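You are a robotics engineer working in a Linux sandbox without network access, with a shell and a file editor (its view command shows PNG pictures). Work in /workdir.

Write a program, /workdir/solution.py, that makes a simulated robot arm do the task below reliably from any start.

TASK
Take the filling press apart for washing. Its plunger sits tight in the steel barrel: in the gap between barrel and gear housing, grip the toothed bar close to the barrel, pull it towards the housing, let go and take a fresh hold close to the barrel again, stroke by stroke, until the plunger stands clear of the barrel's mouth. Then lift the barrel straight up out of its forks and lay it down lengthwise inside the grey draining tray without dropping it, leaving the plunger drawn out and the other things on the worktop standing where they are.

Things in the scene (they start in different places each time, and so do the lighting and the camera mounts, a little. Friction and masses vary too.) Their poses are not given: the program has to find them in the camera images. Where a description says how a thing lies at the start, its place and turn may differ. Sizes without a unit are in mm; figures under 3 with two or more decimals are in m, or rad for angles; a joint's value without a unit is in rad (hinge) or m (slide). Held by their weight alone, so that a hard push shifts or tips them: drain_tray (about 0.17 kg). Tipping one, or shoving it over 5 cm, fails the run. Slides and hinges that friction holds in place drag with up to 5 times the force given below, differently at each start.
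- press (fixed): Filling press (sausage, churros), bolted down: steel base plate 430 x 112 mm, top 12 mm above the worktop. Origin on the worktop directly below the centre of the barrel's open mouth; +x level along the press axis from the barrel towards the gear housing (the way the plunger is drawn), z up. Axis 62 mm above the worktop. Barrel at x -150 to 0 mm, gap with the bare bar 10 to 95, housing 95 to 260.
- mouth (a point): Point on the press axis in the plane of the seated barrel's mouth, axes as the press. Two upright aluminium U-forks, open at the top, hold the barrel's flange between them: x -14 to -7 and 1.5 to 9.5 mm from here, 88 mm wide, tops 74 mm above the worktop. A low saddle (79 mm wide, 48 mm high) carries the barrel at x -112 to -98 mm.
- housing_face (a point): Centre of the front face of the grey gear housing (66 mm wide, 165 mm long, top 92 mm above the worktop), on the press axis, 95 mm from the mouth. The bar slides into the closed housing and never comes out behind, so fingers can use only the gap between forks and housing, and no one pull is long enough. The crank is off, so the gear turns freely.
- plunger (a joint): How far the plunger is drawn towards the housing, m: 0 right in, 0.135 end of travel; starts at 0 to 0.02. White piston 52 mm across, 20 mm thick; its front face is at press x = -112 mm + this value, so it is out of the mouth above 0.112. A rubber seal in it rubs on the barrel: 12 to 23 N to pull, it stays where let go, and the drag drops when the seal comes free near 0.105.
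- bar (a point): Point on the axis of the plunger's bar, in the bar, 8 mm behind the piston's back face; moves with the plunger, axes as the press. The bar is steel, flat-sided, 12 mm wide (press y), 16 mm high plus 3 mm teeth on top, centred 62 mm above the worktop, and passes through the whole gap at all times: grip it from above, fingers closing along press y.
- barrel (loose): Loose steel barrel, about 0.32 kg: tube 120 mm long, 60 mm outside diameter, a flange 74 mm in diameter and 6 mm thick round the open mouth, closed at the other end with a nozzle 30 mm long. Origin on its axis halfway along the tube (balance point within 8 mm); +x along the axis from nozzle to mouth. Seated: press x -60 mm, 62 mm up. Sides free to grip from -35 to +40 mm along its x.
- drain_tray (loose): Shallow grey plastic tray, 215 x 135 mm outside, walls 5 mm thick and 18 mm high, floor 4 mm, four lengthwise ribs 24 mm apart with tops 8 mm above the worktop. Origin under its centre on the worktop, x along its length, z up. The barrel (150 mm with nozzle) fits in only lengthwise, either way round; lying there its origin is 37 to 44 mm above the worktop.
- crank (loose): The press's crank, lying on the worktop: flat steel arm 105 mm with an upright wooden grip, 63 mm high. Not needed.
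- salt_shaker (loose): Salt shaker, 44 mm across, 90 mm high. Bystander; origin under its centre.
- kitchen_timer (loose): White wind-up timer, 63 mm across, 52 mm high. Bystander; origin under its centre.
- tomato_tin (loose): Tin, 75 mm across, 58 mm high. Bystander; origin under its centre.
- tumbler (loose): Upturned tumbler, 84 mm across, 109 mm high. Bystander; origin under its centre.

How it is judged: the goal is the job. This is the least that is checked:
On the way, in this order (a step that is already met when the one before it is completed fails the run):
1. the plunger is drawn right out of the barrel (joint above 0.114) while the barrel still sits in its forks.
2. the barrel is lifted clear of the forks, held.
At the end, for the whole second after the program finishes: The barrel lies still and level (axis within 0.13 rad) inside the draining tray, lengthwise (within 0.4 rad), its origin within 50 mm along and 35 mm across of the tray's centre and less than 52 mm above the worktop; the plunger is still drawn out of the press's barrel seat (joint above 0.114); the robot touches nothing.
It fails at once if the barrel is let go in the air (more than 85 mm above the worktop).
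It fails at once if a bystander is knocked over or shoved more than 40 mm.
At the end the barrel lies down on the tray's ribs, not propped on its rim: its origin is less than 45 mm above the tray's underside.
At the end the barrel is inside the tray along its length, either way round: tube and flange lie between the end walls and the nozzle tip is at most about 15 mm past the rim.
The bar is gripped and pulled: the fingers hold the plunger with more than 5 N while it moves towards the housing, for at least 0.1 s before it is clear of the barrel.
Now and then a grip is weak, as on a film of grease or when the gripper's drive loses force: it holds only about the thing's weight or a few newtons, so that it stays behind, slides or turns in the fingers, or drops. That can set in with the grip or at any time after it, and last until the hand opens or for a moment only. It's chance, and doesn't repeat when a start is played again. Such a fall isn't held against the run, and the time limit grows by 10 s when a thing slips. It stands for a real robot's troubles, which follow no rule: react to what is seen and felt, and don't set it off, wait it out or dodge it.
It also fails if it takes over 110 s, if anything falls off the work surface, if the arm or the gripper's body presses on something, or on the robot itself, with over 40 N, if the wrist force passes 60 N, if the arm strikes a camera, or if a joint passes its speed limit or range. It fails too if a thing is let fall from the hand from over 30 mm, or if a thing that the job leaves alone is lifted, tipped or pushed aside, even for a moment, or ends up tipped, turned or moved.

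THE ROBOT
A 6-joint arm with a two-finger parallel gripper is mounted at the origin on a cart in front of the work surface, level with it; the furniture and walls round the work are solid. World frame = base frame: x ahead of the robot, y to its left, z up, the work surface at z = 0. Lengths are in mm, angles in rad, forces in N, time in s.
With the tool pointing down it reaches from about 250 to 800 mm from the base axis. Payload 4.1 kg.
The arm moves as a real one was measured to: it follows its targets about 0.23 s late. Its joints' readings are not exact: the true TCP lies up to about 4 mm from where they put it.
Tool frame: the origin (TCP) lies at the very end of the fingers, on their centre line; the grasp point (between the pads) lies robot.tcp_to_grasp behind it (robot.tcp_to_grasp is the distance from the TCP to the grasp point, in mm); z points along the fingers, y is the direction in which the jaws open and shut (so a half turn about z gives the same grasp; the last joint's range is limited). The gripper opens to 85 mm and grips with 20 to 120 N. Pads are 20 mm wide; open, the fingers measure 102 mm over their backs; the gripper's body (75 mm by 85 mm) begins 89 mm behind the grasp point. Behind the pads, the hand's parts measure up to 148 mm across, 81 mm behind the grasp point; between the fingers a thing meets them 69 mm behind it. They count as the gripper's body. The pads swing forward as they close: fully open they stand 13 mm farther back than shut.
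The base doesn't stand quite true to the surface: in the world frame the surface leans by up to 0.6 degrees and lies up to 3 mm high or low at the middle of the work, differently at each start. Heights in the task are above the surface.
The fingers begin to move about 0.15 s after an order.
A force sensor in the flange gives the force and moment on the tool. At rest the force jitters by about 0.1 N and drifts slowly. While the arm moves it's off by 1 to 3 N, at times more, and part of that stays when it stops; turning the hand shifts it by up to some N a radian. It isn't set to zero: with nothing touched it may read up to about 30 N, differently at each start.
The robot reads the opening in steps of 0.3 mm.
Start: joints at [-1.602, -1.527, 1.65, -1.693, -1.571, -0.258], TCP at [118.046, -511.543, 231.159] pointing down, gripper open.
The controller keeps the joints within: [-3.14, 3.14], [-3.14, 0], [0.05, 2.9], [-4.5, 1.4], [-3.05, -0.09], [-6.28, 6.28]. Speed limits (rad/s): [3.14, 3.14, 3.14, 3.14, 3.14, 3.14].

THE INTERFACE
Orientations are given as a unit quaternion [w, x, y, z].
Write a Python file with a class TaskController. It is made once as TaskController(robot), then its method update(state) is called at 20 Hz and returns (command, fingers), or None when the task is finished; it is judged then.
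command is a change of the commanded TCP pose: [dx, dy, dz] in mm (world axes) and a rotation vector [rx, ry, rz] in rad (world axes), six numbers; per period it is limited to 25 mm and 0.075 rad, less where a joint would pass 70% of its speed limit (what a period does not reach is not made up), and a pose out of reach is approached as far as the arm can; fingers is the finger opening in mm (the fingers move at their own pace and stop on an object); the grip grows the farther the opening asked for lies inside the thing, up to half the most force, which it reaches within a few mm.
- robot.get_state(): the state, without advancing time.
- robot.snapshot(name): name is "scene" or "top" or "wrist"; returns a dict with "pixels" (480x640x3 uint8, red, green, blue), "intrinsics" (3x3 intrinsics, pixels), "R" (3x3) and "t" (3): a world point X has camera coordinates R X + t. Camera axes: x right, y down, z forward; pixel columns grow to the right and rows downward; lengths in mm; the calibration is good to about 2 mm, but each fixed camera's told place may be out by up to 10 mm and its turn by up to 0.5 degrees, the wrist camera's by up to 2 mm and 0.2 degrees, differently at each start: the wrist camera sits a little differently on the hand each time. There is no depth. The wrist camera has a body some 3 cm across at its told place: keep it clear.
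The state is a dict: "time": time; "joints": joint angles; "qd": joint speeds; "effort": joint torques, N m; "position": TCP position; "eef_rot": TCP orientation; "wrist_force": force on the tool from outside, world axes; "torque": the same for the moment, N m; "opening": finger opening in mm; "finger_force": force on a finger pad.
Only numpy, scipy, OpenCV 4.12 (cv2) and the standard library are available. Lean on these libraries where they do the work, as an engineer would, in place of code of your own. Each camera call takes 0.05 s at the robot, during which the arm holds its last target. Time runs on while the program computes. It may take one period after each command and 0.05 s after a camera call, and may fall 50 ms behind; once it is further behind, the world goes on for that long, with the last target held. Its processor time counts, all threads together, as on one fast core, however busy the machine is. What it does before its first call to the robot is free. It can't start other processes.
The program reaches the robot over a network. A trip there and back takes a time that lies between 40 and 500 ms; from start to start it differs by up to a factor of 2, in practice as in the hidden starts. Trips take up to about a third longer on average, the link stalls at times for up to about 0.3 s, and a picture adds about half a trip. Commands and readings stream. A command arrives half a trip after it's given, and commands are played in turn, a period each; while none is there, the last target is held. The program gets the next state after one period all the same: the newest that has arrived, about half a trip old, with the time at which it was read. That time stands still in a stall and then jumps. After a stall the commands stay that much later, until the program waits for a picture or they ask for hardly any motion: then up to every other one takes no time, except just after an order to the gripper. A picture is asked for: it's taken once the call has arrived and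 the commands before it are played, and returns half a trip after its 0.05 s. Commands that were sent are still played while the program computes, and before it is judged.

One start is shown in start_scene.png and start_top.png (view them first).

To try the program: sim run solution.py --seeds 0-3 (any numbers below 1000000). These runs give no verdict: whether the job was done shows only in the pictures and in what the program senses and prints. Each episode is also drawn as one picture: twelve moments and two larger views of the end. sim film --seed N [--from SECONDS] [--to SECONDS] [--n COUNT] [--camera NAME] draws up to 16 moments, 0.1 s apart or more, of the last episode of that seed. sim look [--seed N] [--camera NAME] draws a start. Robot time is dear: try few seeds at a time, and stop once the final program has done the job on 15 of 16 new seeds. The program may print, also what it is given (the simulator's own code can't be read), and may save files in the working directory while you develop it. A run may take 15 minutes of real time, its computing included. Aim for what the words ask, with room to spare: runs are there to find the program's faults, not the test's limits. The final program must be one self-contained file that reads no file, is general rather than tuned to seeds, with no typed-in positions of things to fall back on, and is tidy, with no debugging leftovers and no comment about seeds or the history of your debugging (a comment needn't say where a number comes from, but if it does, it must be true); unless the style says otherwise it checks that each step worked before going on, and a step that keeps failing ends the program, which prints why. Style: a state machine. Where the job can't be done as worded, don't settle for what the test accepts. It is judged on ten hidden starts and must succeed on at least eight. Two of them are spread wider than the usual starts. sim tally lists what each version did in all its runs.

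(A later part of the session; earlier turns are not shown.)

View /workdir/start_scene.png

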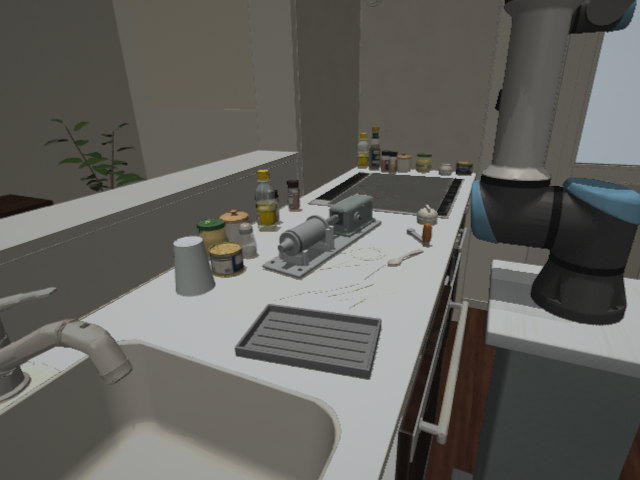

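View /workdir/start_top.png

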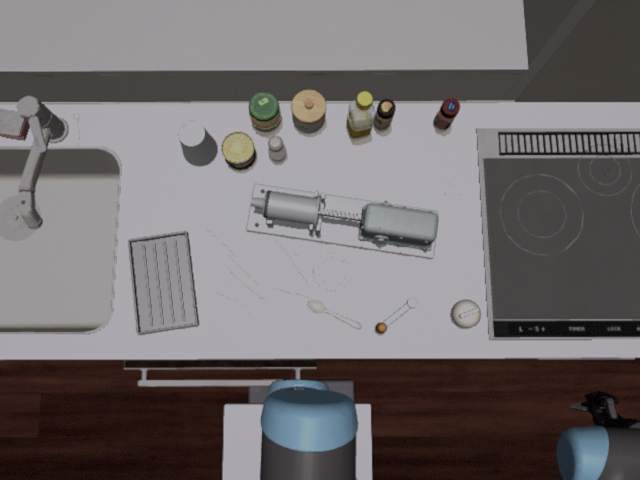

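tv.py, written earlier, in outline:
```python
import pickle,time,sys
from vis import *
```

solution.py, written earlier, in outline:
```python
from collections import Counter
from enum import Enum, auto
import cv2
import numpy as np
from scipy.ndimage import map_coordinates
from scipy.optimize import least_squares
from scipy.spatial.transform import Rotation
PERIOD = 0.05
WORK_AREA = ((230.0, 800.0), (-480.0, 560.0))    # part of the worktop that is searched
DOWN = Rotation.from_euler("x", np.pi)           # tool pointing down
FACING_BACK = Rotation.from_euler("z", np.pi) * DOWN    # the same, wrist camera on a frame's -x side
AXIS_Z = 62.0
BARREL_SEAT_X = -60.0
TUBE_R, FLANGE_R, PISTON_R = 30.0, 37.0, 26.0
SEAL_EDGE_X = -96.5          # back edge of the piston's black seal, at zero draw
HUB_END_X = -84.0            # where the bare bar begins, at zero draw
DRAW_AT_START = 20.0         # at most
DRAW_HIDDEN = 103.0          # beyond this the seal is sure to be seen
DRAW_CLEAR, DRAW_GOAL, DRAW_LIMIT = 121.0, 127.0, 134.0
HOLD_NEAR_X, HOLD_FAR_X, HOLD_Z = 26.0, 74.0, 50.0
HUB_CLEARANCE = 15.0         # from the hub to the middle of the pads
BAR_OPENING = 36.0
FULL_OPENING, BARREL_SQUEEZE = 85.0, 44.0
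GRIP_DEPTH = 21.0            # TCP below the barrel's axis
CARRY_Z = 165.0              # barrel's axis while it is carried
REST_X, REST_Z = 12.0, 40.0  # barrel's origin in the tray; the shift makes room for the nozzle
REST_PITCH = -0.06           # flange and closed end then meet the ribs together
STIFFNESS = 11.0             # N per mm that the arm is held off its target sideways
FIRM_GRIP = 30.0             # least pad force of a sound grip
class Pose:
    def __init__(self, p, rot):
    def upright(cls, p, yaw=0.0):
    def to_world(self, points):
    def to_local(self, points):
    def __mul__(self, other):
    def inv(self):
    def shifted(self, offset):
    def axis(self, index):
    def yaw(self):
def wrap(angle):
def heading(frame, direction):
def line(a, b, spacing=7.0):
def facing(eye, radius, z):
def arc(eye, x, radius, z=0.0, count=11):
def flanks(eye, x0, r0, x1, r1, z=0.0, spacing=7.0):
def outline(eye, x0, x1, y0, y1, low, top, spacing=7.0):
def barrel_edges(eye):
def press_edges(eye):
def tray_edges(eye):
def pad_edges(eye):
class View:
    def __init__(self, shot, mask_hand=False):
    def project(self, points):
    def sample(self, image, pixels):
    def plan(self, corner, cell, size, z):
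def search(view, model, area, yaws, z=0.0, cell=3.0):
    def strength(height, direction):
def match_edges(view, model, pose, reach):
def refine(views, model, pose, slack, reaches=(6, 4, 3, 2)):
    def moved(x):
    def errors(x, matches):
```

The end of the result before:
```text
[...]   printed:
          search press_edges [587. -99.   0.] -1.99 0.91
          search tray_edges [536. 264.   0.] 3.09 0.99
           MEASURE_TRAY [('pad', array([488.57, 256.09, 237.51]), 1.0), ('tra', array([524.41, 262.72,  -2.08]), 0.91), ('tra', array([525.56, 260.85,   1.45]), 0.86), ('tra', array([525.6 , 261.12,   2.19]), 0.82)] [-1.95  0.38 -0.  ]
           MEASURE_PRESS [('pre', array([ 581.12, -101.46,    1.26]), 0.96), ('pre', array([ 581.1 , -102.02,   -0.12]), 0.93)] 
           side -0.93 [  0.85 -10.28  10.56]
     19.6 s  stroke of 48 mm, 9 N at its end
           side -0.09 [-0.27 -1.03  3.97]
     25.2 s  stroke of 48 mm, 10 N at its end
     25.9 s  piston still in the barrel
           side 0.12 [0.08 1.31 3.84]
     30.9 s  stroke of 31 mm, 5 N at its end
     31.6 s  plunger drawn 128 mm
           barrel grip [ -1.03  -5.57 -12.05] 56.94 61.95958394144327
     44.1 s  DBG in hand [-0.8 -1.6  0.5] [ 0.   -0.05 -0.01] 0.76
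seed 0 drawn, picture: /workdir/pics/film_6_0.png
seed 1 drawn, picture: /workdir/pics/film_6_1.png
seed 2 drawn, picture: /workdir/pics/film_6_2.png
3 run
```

View /workdir/pics/film_6_2.png

```bash
cd /workdir; sim film --seed 2 --from 44.5 --to 47 --n 12 --camera wrist; cat > tv.py <<'E'
import pickle,time,sys
from solution import *
np.set_printoptions(precision=2,suppress=True,linewidth=200)
def draw(shot,items,scale=2):
    v=View(shot,False)
    im=np.clip((np.log(shot['pixels'][...,::-1]+4.)-np.log(15))/(np.log(255)-np.log(15))*255,0,255).astype('u1')
    im=cv2.resize(im,None,fx=scale,fy=scale,interpolation=cv2.INTER_CUBIC)
    for m,p in items:
        for u in v.project(p.to_world(m(p.to_local(v.eye))[:,:3])): cv2.circle(im,tuple(np.round((u+.5)*scale-.5).astype(int)),1,(0,0,255),-1)
    return im
def PP(x): return Pose(x[0],Rotation.from_quat(x[1]))
def load(n):
    D=pickle.load(open(f'd/r_{n}.pkl','rb'))
    for d in D['pics']:
        d['raw']=d['t']
        if d['name']=='wrist' and D['cam'] is not None: d['t']=d['t']+d['R']@PP(d['target']).rot.apply(D['cam'])
    return D
def sheet(ims,n=3,f='m.png'):
    ims=ims+[ims[0]*0]*(-len(ims)%n)
    cv2.imwrite(f,np.vstack([np.hstack(ims[i:i+n]) for i in range(0,len(ims),n)]))
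E
cat > t.py <<'E'
from tv import *
ims=[]
for n in ('9774','3665'):
    D=load(n)
    ims+=[draw(D['pics'][1],[(pad_edges,PP(D['pics'][1]['target']))],1),draw(D['pics'][-2],[(barrel_edges,PP(D['fits'][-2][2:4]))],1),draw(D['pics'][-1],[(barrel_edges,PP(D['barrel'])),(tray_edges,PP(D['tray']))],1)]
    f0=None
    for st,c,f,s in D['log'][::2]:
        if s=='SET_DOWN':
            if f0 is None:f0=st['wrist_force']
            print(round(st['time'],2),c[2].round(2),st['position'][2].round(2),st['wrist_force']-f0,st['opening'])
sheet(ims)
E
python3 t.py
```

View /workdir/m.png

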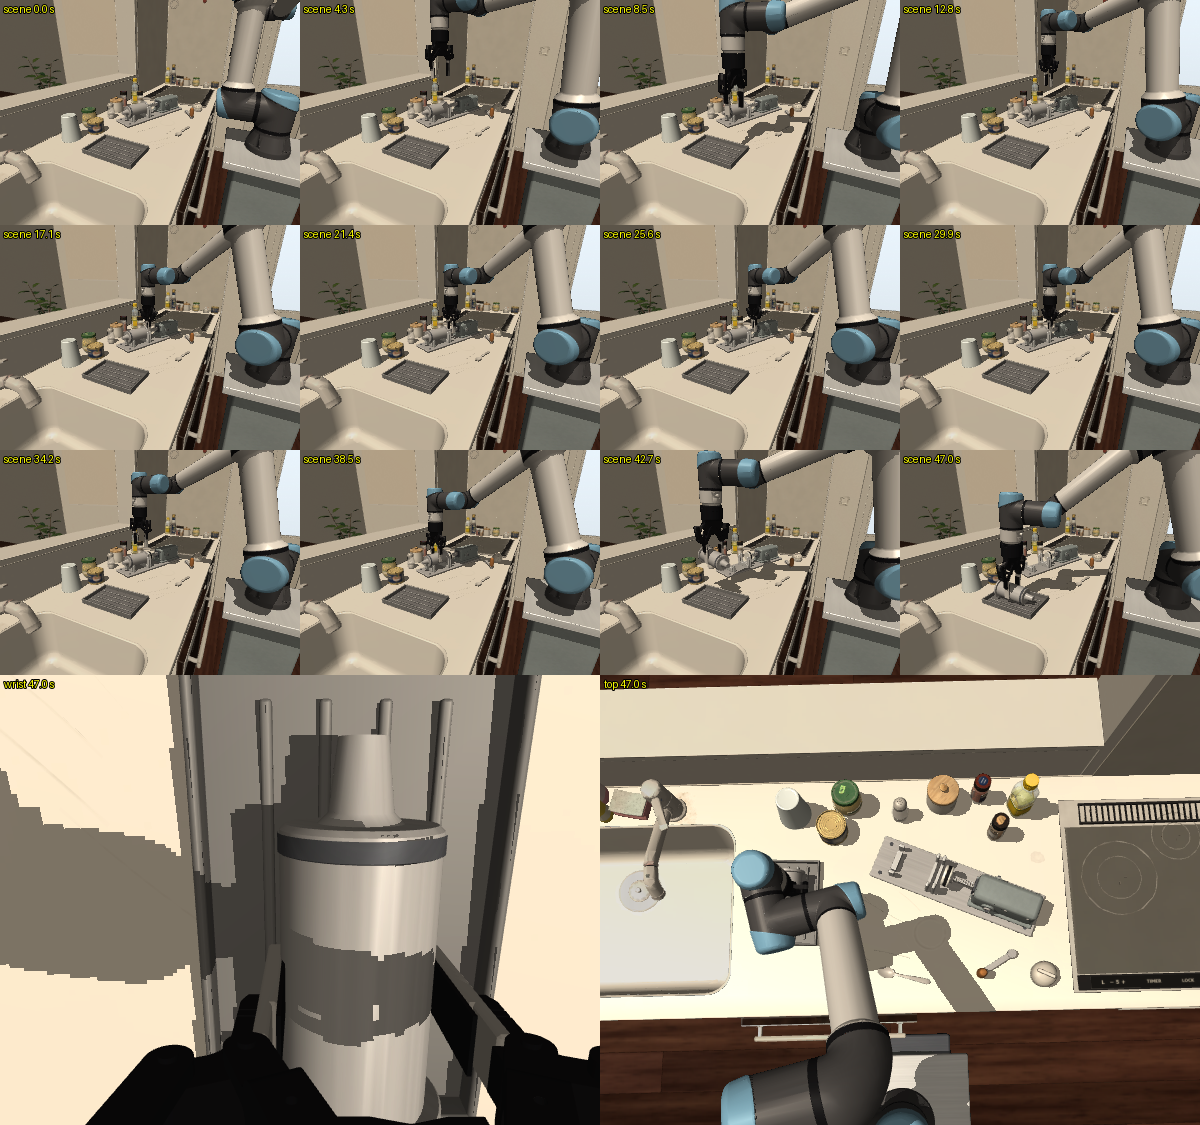

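```text
picture: /workdir/pics/part_0_2.png
43.06 98.94 99.65 [0. 0. 0.] 56.67999999999999
43.17 95.94 99.65 [ 0.19 -0.18  0.06] 56.67999999999999
43.25 90.94 99.65 [-0.01 -0.05 -0.  ] 56.67999999999999
43.33 83.94 99.65 [0.07 0.1  0.25] 56.67999999999999
43.45 74.94 99.31 [-0.15  0.14 -0.02] 56.67999999999999
43.5 65.19 98.86 [0.   0.34 0.06] 56.67999999999999
43.66 57.19 95.53 [-0.63  0.26  0.6 ] 56.67999999999999
43.75 51.19 91.59 [-1.27  0.65  0.49] 56.67999999999999
43.86 47.19 84.96 [-0.76  0.28 -0.12] 56.67999999999999
43.88 45.19 83.72 [ 0.41 -0.33 -0.26] 56.67999999999999
44.07 44.86 69.09 [-0.21 -0.74 -0.86] 56.67999999999999
44.16 44.26 62.34 [-0.55  0.58 -1.1 ] 56.67999999999999
44.27 43.06 56.1 [-0.05  0.33 -0.47] 56.67999999999999
44.38 41.26 51.61 [-0.85 -0.09 -1.16] 56.67999999999999
44.48 38.86 48.21 [-0.26  0.68 -0.98] 56.67999999999999
44.58 35.94 46.02 [-0.49  0.18 -0.31] 56.67999999999999
44.68 33.24 44.64 [-0.65  0.27  0.  ] 56.67999999999999
44.78 31.14 43.28 [-0.7   0.34 -0.42] 56.67999999999999
44.85 29.64 42.16 [-0.37  0.34 -0.14] 56.67999999999999
44.98 28.74 39.56 [ 0.48 -0.12 -0.81] 56.67999999999999
45.04 28.44 37.91 [ 0.14 -0.18 -0.52] 56.67999999999999
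45.17 28.44 34.52 [-0.25 -0.6  -0.44] 56.67999999999999
45.27 28.44 32.31 [-0.5  -0.12 -0.84] 56.67999999999999
45.35 28.44 30.95 [-0.6   0.05 -0.59] 56.67999999999999
45.43 28.44 29.8 [-0.65 -0.46 -0.72] 56.67999999999999
45.56 28.19 28.79 [-0.55 -0.32 -0.49] 56.67999999999999
45.67 27.69 28.39 [-0.64 -0.12 -0.37] 56.67999999999999
45.77 27.19 28.3 [-0.67  0.16 -0.37] 56.67999999999999
45.87 26.69 28.22 [-0.46  0.11 -0.4 ] 56.67999999999999
45.94 26.52 28.18 [-0.43  0.12 -0.57] 56.67999999999999
46.08 26.21 27.86 [-0.44  0.05 -0.29] 56.67999999999999
46.14 25.98 27.63 [-0.58  0.18 -0.1 ] 56.67999999999999
46.24 25.55 27.2 [-0.6  -0.13  0.06] 56.67999999999999
46.35 25.18 26.83 [-0.93  0.15  0.71] 56.67999999999999
46.47 24.87 26.53 [-0.87  0.42  1.33] 56.67999999999999
46.58 24.65 26.3 [-1.17  0.54  2.49] 56.67999999999999
46.66 24.65 26.11 [-1.54  0.47  3.61] 56.67999999999999
46.76 24.65 25.88 [-2.09  0.51  5.46] 56.67999999999999
46.84 24.65 25.76 [-2.24  0.67  7.5 ] 56.67999999999999
46.98 24.65 25.57 [-3.03  0.9  10.4 ] 56.67999999999999
47.08 24.65 25.3 [-0.88  0.4   2.46] 60.31999999999999
47.16 24.65 24.8 [-0.03  0.42  2.96] 72.53999999999999
43.28 95.38 95.78 [0. 0. 0.] 56.67999999999999
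43.79 93.38 95.37 [ 0.87 -0.3  -0.36] 56.67999999999999
43.88 89.38 95.36 [ 0.72 -0.23 -0.39] 56.67999999999999
43.99 83.38 95.36 [ 0.61 -0.21 -0.07] 56.67999999999999
44.1 75.38 95.07 [ 0.66 -0.64  0.04] 56.67999999999999
44.19 65.63 94.06 [ 0.74 -0.47  0.37] 56.67999999999999
44.3 56.63 91.3 [ 0.81 -0.22 -0.65] 56.67999999999999
44.39 49.63 87.57 [-0.16 -0.35  0.28] 56.67999999999999
44.42 44.63 85.9 [ 0.12 -0.35  0.53] 56.67999999999999
44.6 41.63 73.92 [ 1.04 -0.05 -0.32] 56.67999999999999
44.68 40.63 66.89 [ 0.82 -0.69 -1.33] 56.67999999999999
44.77 40.33 59.86 [ 0.62 -0.7  -0.92] 56.67999999999999
44.88 39.43 52.82 [ 0.92 -1.68  0.44] 56.67999999999999
44.99 37.93 47.24 [ 0.65 -1.19 -0.34] 56.67999999999999
45.1 35.83 43.58 [-0.01 -0.81 -0.64] 56.67999999999999
45.19 33.13 41.73 [ 0.29 -0.58 -0.11] 56.67999999999999
45.3 30.21 40.2 [ 0.85 -0.43  0.3 ] 56.67999999999999
45.38 27.81 39.08 [ 1.37 -0.39  0.16] 56.67999999999999
45.47 26.01 37.72 [ 1.15 -0.41  0.16] 56.67999999999999
45.6 24.81 34.85 [ 0.79 -1.01 -0.01] 56.67999999999999
45.7 24.21 32.33 [ 0.5  -1.47 -0.27] 56.67999999999999
45.79 24.13 30.41 [ 0.79 -1.28 -0.52] 56.67999999999999
45.88 24.13 28.71 [ 0.07 -1.13 -0.15] 56.67999999999999
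45.98 24.13 27.13 [ 0.16 -0.6   0.06] 56.67999999999999
46.09 24.13 25.52 [-0.56 -0.04 -0.39] 56.67999999999999
46.18 24.13 24.72 [-0.07 -0.85 -0.63] 56.67999999999999
46.3 23.88 24.2 [-0.11 -0.71 -0.2 ] 56.67999999999999
46.38 23.38 24.03 [-0.18 -0.81 -0.14] 56.67999999999999
46.49 22.88 23.94 [-0.17 -0.77  0.17] 56.67999999999999
46.6 22.54 23.91 [ 0.05 -0.93  0.01] 56.67999999999999
46.68 22.48 23.85 [-0.15 -0.83  0.05] 56.67999999999999
46.8 22.17 23.54 [ 0.47 -0.93  0.17] 56.67999999999999
46.89 21.84 23.21 [ 0.49 -0.81  0.11] 56.67999999999999
46.94 21.62 22.99 [ 0.16 -0.53  0.15] 56.67999999999999
47.08 21.17 22.53 [ 0.31 -0.5   0.12] 56.67999999999999
47.12 21.03 22.4 [ 0.31 -0.7   0.16] 56.67999999999999
47.29 20.63 21.94 [ 0.29 -0.86  0.13] 56.67999999999999
47.4 20.3 21.67 [ 0.05 -1.08  0.59] 56.67999999999999
47.49 20.07 21.44 [-0.42 -1.48  2.78] 56.67999999999999
47.59 20.07 21.28 [-1.03 -2.19  5.35] 56.67999999999999
47.67 20.07 21.17 [-1.75 -2.47  8.07] 56.67999999999999
47.79 20.07 21.0 [-2.79 -2.56 12.76] 56.67999999999999
47.89 20.07 20.9 [-3.49 -2.94 16.05] 56.67999999999999
48.0 20.07 20.34 [ 0.78 -0.62  3.78] 65.26
48.08 20.07 20.18 [ 0.83 -0.61  3.89] 76.44
```

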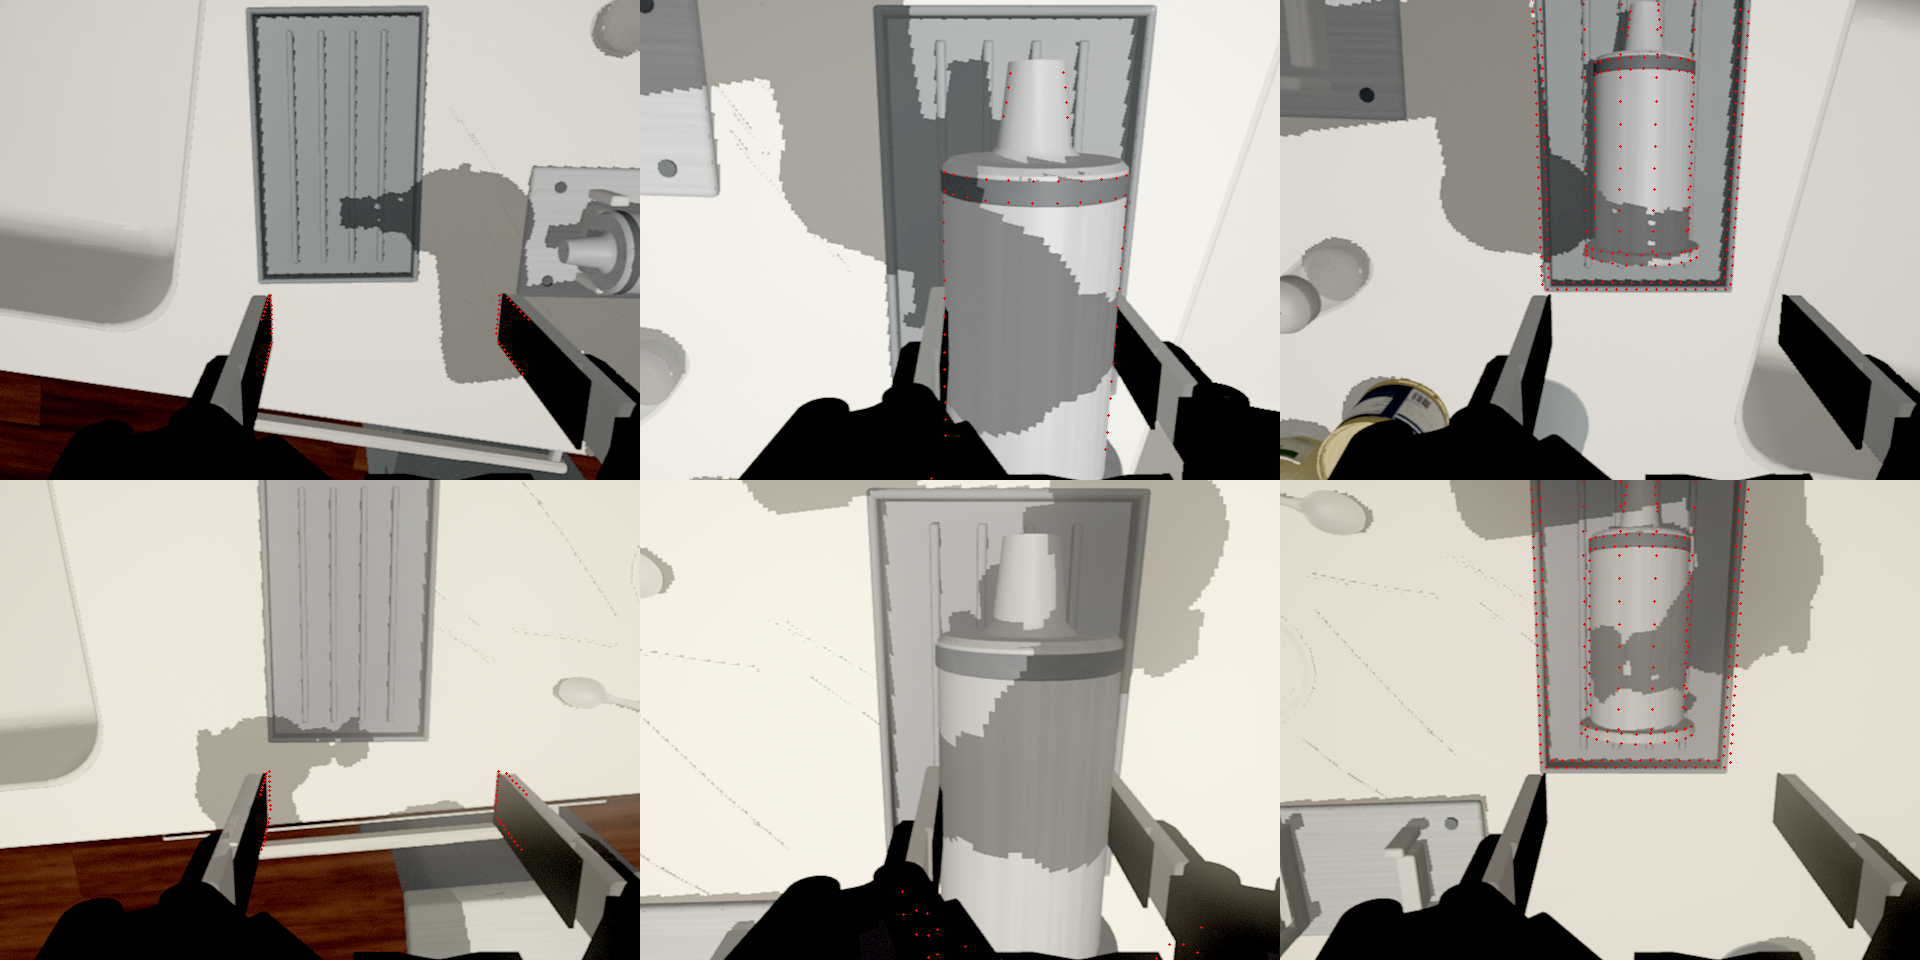

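View /workdir/pics/part_0_2.png

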